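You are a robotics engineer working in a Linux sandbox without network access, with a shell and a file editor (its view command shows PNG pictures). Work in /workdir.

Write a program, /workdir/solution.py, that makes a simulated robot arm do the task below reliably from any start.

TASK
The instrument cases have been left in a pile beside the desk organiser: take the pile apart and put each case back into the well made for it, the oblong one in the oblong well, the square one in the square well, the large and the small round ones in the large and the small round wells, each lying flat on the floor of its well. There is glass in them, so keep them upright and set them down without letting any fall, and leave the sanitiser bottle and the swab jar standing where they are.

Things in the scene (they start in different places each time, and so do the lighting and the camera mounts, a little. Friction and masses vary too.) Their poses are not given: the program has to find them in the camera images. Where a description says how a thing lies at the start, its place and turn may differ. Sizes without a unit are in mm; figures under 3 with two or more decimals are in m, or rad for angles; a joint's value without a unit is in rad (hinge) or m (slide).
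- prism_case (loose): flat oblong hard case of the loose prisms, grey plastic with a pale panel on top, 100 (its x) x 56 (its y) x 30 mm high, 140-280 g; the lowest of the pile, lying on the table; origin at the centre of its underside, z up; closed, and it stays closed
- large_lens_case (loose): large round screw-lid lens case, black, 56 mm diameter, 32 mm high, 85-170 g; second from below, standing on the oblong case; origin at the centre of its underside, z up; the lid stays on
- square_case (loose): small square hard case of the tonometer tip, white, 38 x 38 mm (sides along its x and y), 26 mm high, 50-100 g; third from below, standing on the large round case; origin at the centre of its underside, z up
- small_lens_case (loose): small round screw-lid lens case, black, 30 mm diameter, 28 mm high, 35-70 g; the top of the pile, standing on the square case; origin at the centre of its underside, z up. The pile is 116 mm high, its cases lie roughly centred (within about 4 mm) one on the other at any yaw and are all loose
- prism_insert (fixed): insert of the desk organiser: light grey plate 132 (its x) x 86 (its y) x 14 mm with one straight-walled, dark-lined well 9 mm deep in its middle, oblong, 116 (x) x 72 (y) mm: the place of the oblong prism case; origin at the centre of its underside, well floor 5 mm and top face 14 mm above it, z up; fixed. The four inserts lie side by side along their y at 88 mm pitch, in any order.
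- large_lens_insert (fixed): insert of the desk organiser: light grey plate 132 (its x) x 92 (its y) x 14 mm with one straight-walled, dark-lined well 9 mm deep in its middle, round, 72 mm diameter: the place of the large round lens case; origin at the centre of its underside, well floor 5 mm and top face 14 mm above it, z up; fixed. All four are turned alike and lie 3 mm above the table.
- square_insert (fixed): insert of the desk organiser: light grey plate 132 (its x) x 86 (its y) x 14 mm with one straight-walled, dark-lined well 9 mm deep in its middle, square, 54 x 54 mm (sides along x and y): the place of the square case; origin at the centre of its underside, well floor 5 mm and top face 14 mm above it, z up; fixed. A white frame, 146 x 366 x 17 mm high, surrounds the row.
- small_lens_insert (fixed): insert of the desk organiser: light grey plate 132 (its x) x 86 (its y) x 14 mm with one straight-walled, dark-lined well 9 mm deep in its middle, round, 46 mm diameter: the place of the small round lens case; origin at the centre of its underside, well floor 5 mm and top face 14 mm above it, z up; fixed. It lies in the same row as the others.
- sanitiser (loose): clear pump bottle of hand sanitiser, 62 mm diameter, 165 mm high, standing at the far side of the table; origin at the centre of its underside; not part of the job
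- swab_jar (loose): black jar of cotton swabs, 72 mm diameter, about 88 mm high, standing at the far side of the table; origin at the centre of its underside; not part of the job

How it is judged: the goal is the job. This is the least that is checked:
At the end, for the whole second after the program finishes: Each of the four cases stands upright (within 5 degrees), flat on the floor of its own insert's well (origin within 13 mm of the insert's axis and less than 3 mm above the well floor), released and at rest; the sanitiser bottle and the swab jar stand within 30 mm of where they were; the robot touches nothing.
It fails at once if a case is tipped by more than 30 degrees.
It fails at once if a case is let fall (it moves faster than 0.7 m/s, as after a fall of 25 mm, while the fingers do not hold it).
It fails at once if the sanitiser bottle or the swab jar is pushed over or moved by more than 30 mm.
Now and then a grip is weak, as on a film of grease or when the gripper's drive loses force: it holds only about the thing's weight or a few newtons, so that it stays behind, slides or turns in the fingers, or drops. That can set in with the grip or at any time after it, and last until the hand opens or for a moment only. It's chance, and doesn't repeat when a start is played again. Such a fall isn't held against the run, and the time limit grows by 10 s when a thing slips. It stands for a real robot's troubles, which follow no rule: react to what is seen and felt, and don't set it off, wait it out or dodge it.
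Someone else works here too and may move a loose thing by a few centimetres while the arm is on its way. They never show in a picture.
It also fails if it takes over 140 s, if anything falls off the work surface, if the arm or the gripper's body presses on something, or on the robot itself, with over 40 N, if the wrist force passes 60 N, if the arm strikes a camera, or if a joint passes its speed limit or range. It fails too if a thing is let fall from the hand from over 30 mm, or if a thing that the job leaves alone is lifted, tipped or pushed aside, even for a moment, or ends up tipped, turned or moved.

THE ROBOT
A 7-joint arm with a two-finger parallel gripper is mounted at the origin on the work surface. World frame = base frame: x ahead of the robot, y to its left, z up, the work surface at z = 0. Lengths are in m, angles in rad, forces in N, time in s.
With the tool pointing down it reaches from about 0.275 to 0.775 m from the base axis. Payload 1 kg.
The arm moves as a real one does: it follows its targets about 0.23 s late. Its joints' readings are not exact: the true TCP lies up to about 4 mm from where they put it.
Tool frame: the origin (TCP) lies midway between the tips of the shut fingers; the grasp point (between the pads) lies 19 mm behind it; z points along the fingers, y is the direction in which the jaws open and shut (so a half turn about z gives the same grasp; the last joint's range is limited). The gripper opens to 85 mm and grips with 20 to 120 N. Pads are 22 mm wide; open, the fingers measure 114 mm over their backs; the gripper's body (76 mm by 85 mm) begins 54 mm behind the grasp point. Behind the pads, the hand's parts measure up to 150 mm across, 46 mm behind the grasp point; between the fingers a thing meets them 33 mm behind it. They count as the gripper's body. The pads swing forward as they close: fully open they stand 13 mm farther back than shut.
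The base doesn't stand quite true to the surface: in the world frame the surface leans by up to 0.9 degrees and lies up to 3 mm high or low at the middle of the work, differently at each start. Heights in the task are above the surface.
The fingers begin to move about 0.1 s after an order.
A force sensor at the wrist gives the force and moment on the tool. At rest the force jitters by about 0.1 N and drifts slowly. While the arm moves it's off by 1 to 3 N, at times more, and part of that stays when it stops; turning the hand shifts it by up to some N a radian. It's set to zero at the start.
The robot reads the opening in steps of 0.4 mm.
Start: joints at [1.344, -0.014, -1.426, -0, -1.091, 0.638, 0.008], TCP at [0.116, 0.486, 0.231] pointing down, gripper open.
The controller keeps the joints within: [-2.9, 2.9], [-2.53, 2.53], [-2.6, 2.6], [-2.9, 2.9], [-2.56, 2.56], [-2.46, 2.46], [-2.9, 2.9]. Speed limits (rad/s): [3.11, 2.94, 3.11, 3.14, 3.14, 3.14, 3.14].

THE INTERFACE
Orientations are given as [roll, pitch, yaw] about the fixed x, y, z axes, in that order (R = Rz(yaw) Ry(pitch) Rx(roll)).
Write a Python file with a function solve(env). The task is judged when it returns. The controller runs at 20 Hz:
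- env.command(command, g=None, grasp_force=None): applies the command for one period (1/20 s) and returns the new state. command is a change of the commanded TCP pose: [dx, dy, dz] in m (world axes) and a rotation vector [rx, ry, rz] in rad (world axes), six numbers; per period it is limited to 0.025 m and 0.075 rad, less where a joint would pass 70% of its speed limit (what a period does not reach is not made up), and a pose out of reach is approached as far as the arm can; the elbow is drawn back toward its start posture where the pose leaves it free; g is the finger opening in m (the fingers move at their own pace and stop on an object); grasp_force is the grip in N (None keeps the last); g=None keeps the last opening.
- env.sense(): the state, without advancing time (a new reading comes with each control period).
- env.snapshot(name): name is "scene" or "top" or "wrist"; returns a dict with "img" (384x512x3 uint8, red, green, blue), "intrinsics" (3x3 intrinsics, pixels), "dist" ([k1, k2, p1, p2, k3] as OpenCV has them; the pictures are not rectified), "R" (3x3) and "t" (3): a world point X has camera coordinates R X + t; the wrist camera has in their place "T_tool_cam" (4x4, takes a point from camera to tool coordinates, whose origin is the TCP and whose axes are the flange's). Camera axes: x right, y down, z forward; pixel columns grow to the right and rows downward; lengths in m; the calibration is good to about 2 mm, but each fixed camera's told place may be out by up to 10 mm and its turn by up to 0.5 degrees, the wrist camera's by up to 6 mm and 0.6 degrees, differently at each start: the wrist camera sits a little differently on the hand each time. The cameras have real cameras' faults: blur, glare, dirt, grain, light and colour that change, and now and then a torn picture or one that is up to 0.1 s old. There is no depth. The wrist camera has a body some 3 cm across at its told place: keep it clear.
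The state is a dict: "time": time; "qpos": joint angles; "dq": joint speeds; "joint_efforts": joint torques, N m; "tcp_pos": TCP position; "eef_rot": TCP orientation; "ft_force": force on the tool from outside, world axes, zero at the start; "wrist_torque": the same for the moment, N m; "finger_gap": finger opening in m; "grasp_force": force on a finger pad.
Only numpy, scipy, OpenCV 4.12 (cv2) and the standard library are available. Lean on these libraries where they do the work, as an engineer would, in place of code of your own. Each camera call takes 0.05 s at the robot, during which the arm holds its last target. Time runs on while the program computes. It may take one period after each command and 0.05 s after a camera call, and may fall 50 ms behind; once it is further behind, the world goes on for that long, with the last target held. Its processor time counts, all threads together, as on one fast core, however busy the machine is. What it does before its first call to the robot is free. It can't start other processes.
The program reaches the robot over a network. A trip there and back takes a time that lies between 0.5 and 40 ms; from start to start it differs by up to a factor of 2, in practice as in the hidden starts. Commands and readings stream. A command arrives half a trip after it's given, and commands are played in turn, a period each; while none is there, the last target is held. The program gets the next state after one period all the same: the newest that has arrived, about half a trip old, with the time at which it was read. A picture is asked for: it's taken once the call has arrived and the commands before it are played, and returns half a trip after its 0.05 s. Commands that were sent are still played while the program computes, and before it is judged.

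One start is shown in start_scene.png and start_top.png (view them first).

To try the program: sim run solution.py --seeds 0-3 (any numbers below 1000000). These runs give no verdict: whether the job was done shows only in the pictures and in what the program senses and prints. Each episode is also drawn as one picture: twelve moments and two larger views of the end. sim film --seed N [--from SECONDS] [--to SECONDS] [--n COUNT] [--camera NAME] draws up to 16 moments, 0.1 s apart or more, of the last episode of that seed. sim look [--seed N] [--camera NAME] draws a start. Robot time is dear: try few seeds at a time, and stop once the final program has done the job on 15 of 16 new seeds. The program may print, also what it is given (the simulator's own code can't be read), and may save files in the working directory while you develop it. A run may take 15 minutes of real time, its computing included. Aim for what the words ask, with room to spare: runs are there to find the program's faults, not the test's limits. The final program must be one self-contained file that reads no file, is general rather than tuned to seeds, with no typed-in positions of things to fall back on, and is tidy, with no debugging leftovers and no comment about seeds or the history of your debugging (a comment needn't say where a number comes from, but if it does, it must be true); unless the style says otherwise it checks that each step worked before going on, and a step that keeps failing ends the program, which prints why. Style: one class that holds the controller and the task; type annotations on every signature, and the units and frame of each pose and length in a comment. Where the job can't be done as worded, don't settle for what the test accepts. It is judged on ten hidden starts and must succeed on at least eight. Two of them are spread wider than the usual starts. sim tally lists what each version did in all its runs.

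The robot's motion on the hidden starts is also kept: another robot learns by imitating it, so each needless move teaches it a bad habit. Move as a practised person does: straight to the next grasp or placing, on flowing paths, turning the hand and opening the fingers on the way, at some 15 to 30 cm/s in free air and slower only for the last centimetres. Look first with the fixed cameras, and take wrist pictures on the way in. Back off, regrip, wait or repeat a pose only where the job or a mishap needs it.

View /workdir/start_scene.png

View /workdir/start_top.png

```bash
cd /workdir; ls -la; sim --help; sim run --help; sim look --help; sim film --help; nproc; python3 -V
```

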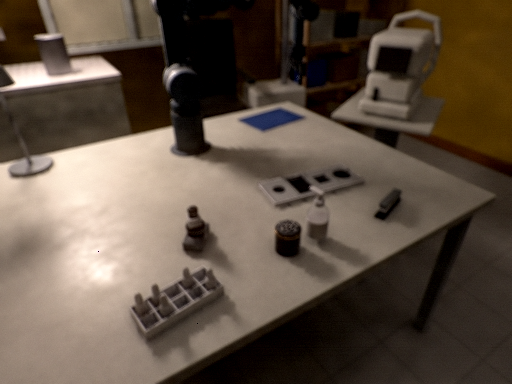

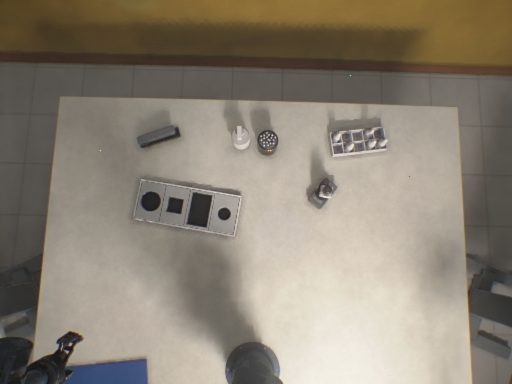

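```text
total 488
drwxr-xr-x  3 agent agent   4096 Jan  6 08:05 .
drwxr-xr-x 23 root  root    4096 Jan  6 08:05 ..
drwxr-xr-x  2 agent agent   4096 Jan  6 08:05 pics
-rw-r--r--  1 agent agent 270430 Jan  1  1970 start_scene.png
-rw-r--r--  1 agent agent 209521 Jan  1  1970 start_top.png
usage: sim [-h] {run,look,film,tally} ...

positional arguments:
  {run,look,film,tally}

options:
  -h, --help            show this help message and exit
usage: sim run [-h] [--seeds SEEDS] [--film] program

positional arguments:
  program

options:
  -h, --help     show this help message and exit
  --seeds SEEDS
  --film
usage: sim look [-h] [--seed SEED] [--camera CAMERA]

options:
  -h, --help       show this help message and exit
  --seed SEED
  --camera CAMERA
usage: sim film [-h] [--seed SEED] [--from START] [--to STOP] [--n N]
                [--camera CAMERA]

options:
  -h, --help       show this help message and exit
  --seed SEED
  --from START
  --to STOP
  --n N
  --camera CAMERA
4
Python 3.13.15
```

```bash
cd /workdir; ls pics; mkdir -p d; cat > probe.py <<'E'
import numpy as np, pickle, time, os
def solve(env):
    s=env.sense(); print(s)
    out={'s':s}
    for n in ('top','scene','wrist'):
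        out[n]=env.snapshot(n)
        print(n,{k:v for k,v in out[n].items() if k!='img'})
    out['top2']=env.snapshot('top')
    k=len([f for f in os.listdir('d') if f.startswith('p')])
    pickle.dump(out,open(f'd/p{k}.pkl','wb'))
E
sim run probe.py --seeds 0-0; ls d pics; sim tally
```

```text
seed 0: ran (1.6 s)
  peaks (forces smoothed over 0.04 s; joint_speed as a share of its limit): {'wrist_N': 0.03, 'joint_speed': 0.0}
  printed:
    {'time': 0.0, 'qpos': array([ 1.34359546e+00, -1.37449323e-02, -1.42676588e+00,  5.81349873e-05,
           -1.09149226e+00,  6.38385036e-01,  7.60960706e-03]), 'dq': array([-1.19478677e-03, -1.95921286e-04, -9.87016510e-04, -6.92513437e-04,
            2.22418405e-03,  2.90553683e-03, -9.44268406e-05]), 'joint_efforts': array([-3.86957641e-02, -2.86709265e+01,  2.89630373e+01, -1.29161567e+00,
            1.91916307e+00,  1.22273726e-02,  6.05320859e-03]), 'tcp_pos': array([0.11622491, 0.48595846, 0.23068287]), 'eef_rot': array([-3.14154518e+00,  1.30599205e-03,  1.33599505e+00]), 'ft_force': array([0., 0., 0.]), 'wrist_torque': array([-0.00255239, -0.00165098, -0.0038392 ]), 'grasp_force': 0.0, 'finger_gap': 0.0855}
    top {'intrinsics': array([[348.56 ,   0.   , 259.388],
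           [  0.   , 348.128, 192.5  ],
           [  0.   ,   0.   ,   1.   ]]), 'dist': array([-0.05472,  0.05893, -0.00073,  0.0007 , -0.01938]), 'R': array([[-0.01016184, -0.99992536, -0.00678311],
           [-0.98863064,  0.01106431, -0.14995678],
           [ 0.15002064,  0.00518215, -0.98866928]]), 't': array([-0.00742342,  0.62473535,  1.13140841])}
    scene {'intrinsics': array([[345.12      ,   0.        , 263.21733333],
           [  0.        , 344.74666667, 191.98      ],
           [  0.        ,   0.        ,   1.        ]]), 'dist': array([-5.457e-02,  6.415e-02,  2.800e-04, -1.000e-05, -2.073e-02]), 'R': array([[ 0.5407624 ,  0.84109768,  0.01143355],
           [ 0.46329319, -0.2864626 , -0.838629  ],
           [-0.70209362,  0.45879612, -0.54458303]]), 't': array([-0.32861188, -0.2107461 ,  1.52743628])}
    wrist {'intrinsics': array([[215.232,   0.   , 250.636],
           [  0.   , 230.656, 189.58 ],
           [  0.   ,   0.   ,   1.   ]]), 'dist': array([0., 0., 0., 0., 0.]), 'T_tool_cam': array([[-8.25213504e-04, -9.53811024e-01, -3.00406142e-01,
             7.73773676e-02],
           [ 9.99999639e-01, -8.47608363e-04, -5.57745146e-05,
             1.65412792e-02],
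           [-2.01428411e-04, -3.00406080e-01,  9.53811379e-01,
            -1.42660464e-01],
           [ 0.00000000e+00,  0.00000000e+00,  0.00000000e+00,
             1.00000000e+00]])}
1 run
d:
p0.pkl

pics:
version 1, probe.py: 1 runs, on seeds 0; peak wrist force 0 N, highest fall 0 mm, largest shift of a thing to be left alone 0 mm
The program as it stands hasn't run.
```

```bash
cd /workdir; sed -i 's/print(s)/pass/; /print(n,/d' probe.py; sim run probe.py --seeds 1-7 | grep -v peaks; ls d pics; cat > v.py <<'E'
import pickle,cv2,numpy as np
P=[pickle.load(open(f'd/p{k}.pkl','rb')) for k in range(8)]
for n in('top','scene'):
    ims=[p[n]['img'][...,::-1] for p in P]
    cv2.imwrite(f'd/{n}.png',np.vstack([np.hstack(ims[i:i+3] if i<6 else ims[6:]+[P[0]['wrist']['img'][...,::-1]]) for i in (0,3,6)]))
for p in P:
    print([np.round(-p[n]['R'].T@p[n]['t'],3) for n in ('top','scene')], p['wrist']['T_tool_cam'][:3,3].round(4), p['s']['tcp_pos'].round(3),p['s']['eef_rot'].round(3), p['top']['intrinsics'][0,0],p['wrist']['intrinsics'][0,0])
E
python3 v.py
```

View /workdir/d/top.png

View /workdir/d/scene.png

```text
seed 1: ran (1.6 s)
seed 2: ran (1.62 s)
seed 3: ran (1.57 s)
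seed 4: ran (1.57 s)
seed 5: ran (1.58 s)
seed 6: ran (1.62 s)
seed 7: ran (1.57 s)
7 run
d:
p0.pkl
p1.pkl
p2.pkl
p3.pkl
p4.pkl
p5.pkl
p6.pkl
p7.pkl

pics:
[array([ 0.448, -0.02 ,  1.212]), array([ 1.348, -0.485,  0.659])] [ 0.0774  0.0165 -0.1427] [0.116 0.486 0.231] [-3.142e+00  1.000e-03  1.336e+00] 348.56 215.232
[array([ 0.438, -0.008,  1.234]), array([ 1.369, -0.459,  0.644])] [ 0.0774  0.0165 -0.1427] [0.116 0.486 0.231] [-3.142e+00  1.000e-03  1.336e+00] 348.56 215.232
[array([0.44 , 0.003, 1.23 ]), array([ 1.36 , -0.499,  0.609])] [ 0.0774  0.0165 -0.1427] [0.116 0.486 0.231] [-3.142e+00  1.000e-03  1.336e+00] 348.56 215.232
[array([ 0.434, -0.005,  1.233]), array([ 1.356, -0.487,  0.65 ])] [ 0.0774  0.0165 -0.1427] [0.116 0.486 0.231] [-3.142e+00  1.000e-03  1.336e+00] 348.56 215.232
[array([0.437, 0.004, 1.236]), array([ 1.364, -0.477,  0.639])] [ 0.0774  0.0165 -0.1427] [0.116 0.486 0.231] [-3.142e+00  1.000e-03  1.336e+00] 348.56 215.232
[array([ 0.437, -0.003,  1.217]), array([ 1.356, -0.497,  0.637])] [ 0.0774  0.0165 -0.1427] [0.116 0.486 0.231] [-3.142e+00  1.000e-03  1.336e+00] 348.56 215.232
[array([ 0.476, -0.016,  1.227]), array([ 1.357, -0.483,  0.646])] [ 0.0774  0.0165 -0.1427] [0.116 0.486 0.231] [-3.142e+00  1.000e-03  1.336e+00] 348.56 215.232
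[array([ 0.412, -0.024,  1.212]), array([ 1.336, -0.501,  0.619])] [ 0.0774  0.0165 -0.1427] [0.116 0.486 0.231] [-3.142e+00  1.000e-03  1.336e+00] 348.56 215.232
```

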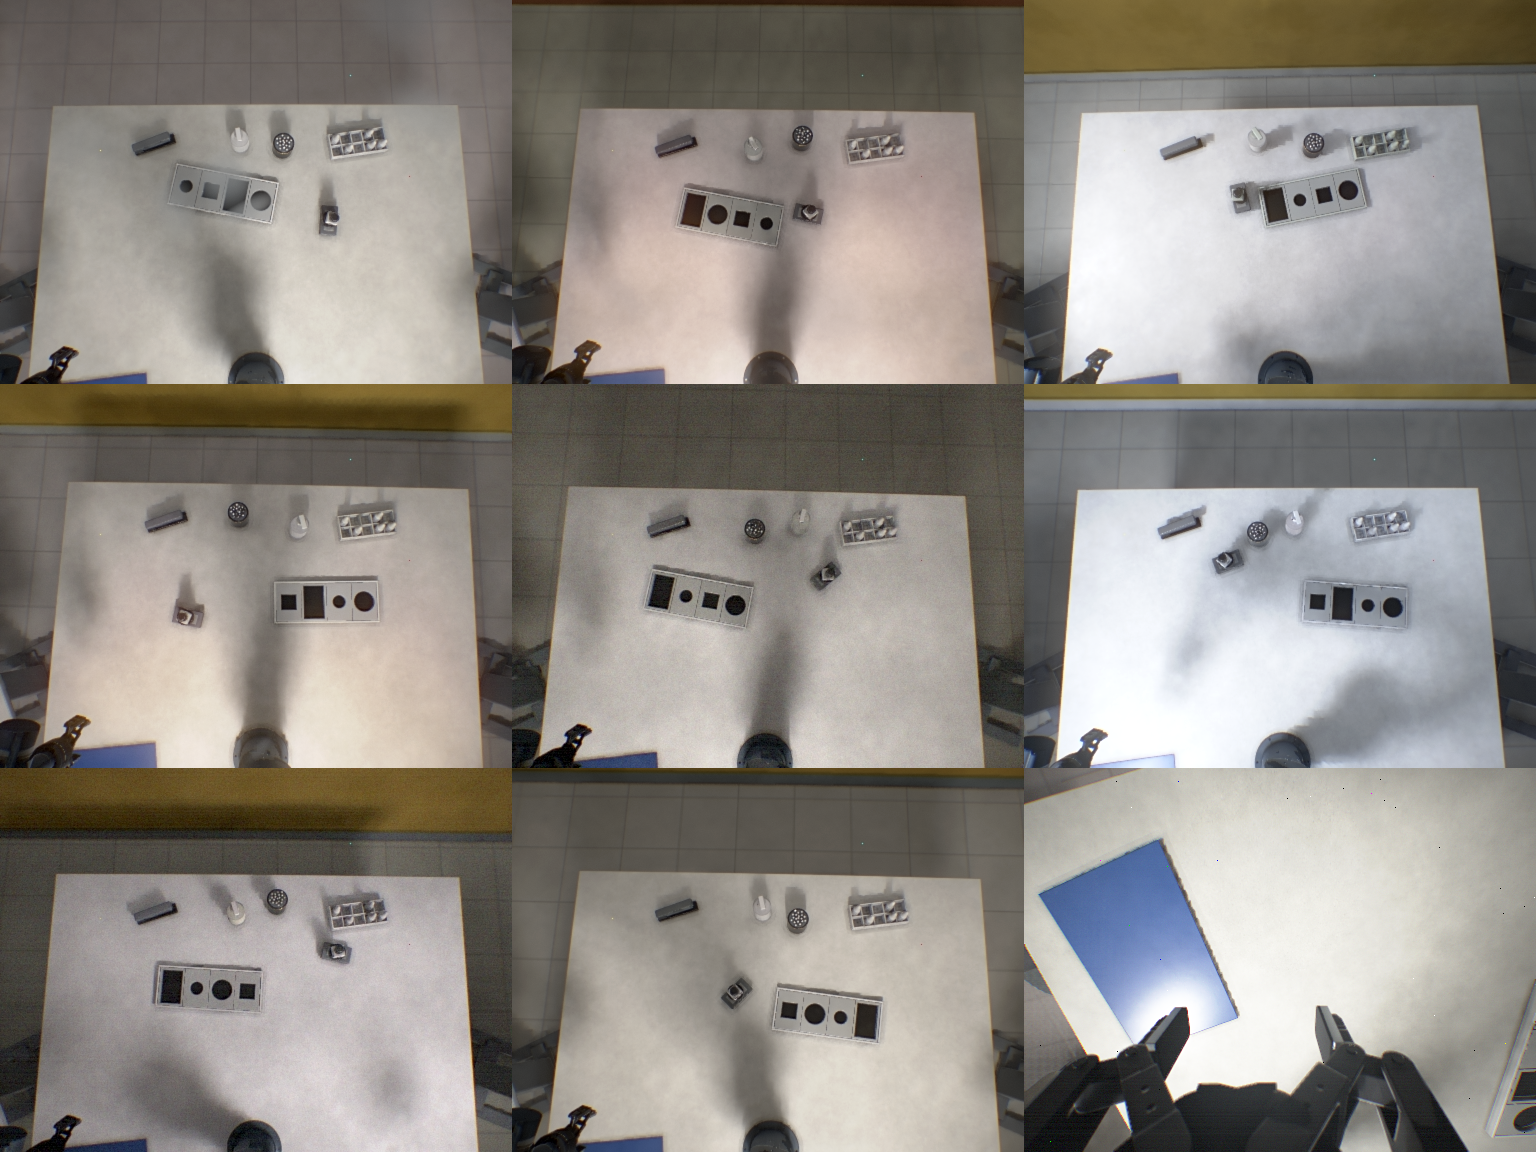

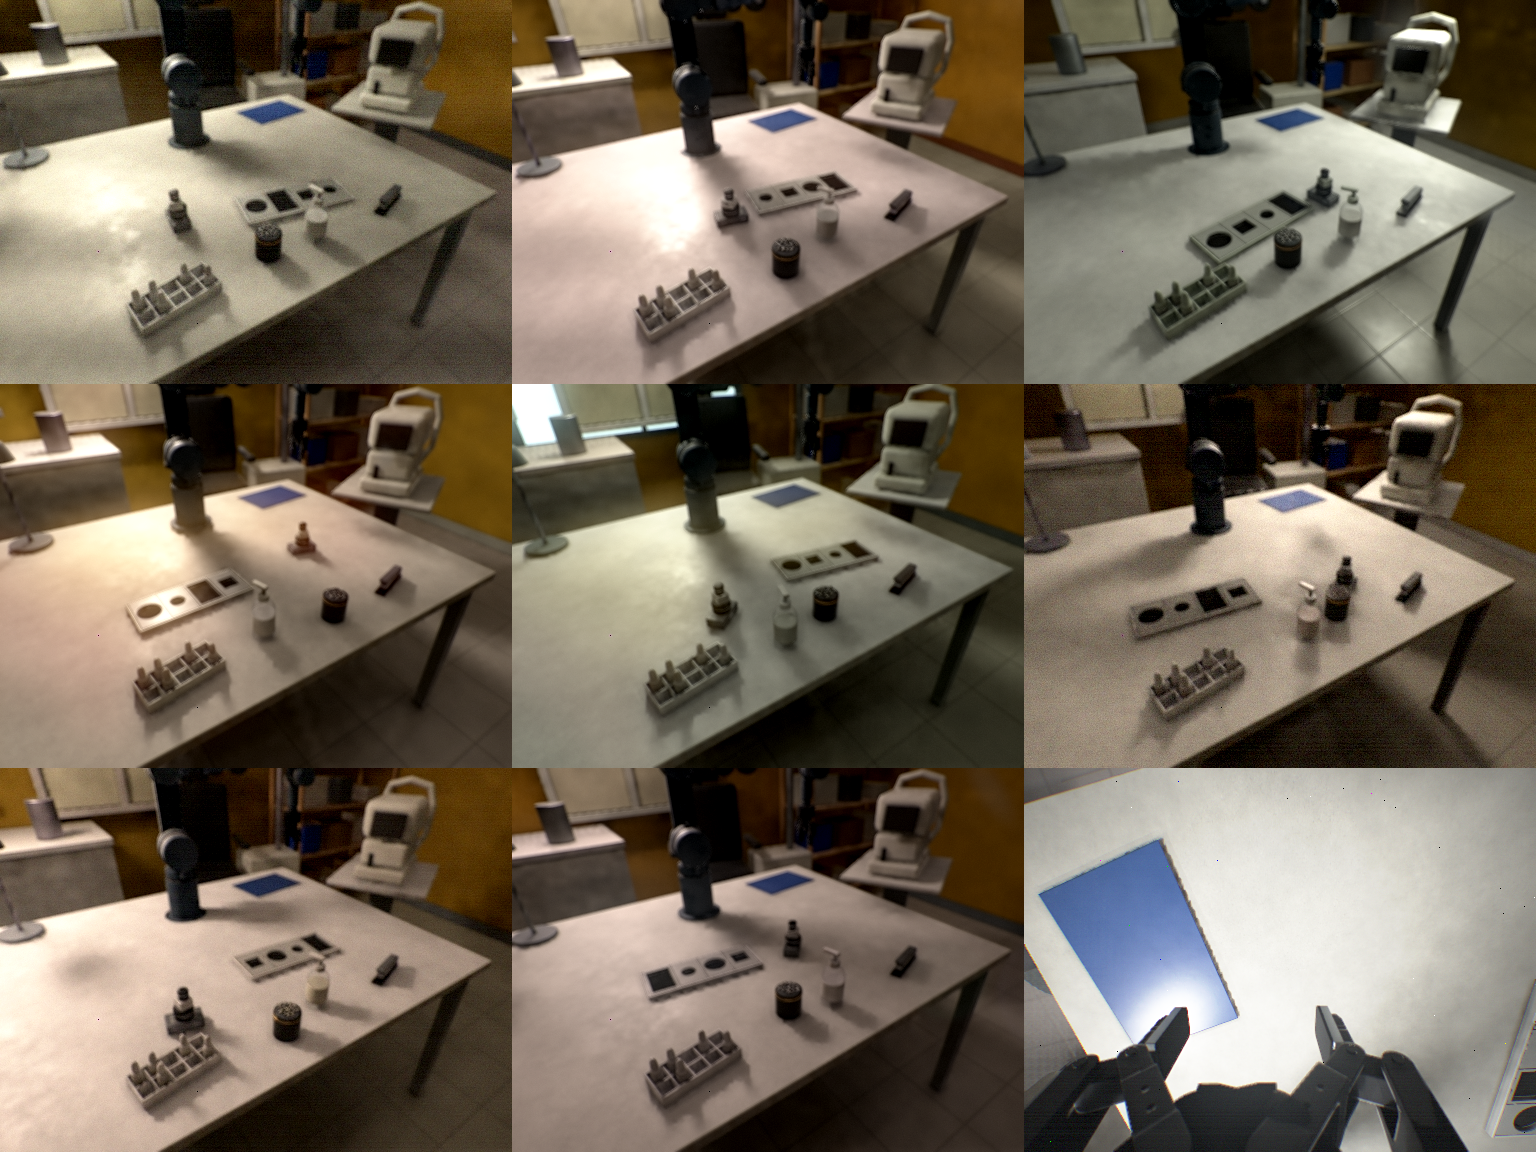

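```bash
cd /workdir; cat > v2.py <<'E'
import pickle,cv2,numpy as np
P=[pickle.load(open(f'd/p{k}.pkl','rb')) for k in range(8)]
def ortho(c,z,res=.0015):
    xs=np.arange(.9,.2,-res);ys=np.arange(.5,-.5,-res)
    X,Y=np.meshgrid(xs,ys,indexing='ij')
    W=np.stack([X,Y,0*X+z],-1).reshape(-1,3)
    uv,_=cv2.projectPoints(W,cv2.Rodrigues(c['R'])[0],c['t'],c['intrinsics'],c['dist'])
    uv=uv.reshape(*X.shape,2).astype('f')
    return cv2.remap(c['img'][...,::-1],uv,None,cv2.INTER_CUBIC)
ims=[ortho(p['top'],.017) for p in P]
cv2.imwrite('d/o.png',np.vstack([np.hstack(ims[i:i+2]) for i in (0,2,4,6)]))
px=[(329,220),(297,212),(217,197),(187,231),(314,191),(203,177),(335,183),(224,224)]
ims=[cv2.resize(p['top']['img'][v-24:v+24,u-24:u+24,::-1],None,fx=7,fy=7,interpolation=cv2.INTER_CUBIC) for p,(u,v) in zip(P,px)]
cv2.imwrite('d/z.png',np.vstack([np.hstack(ims[i:i+4]) for i in (0,4)]))
E
python3 v2.py
```

View /workdir/d/o.png

View /workdir/d/z.png

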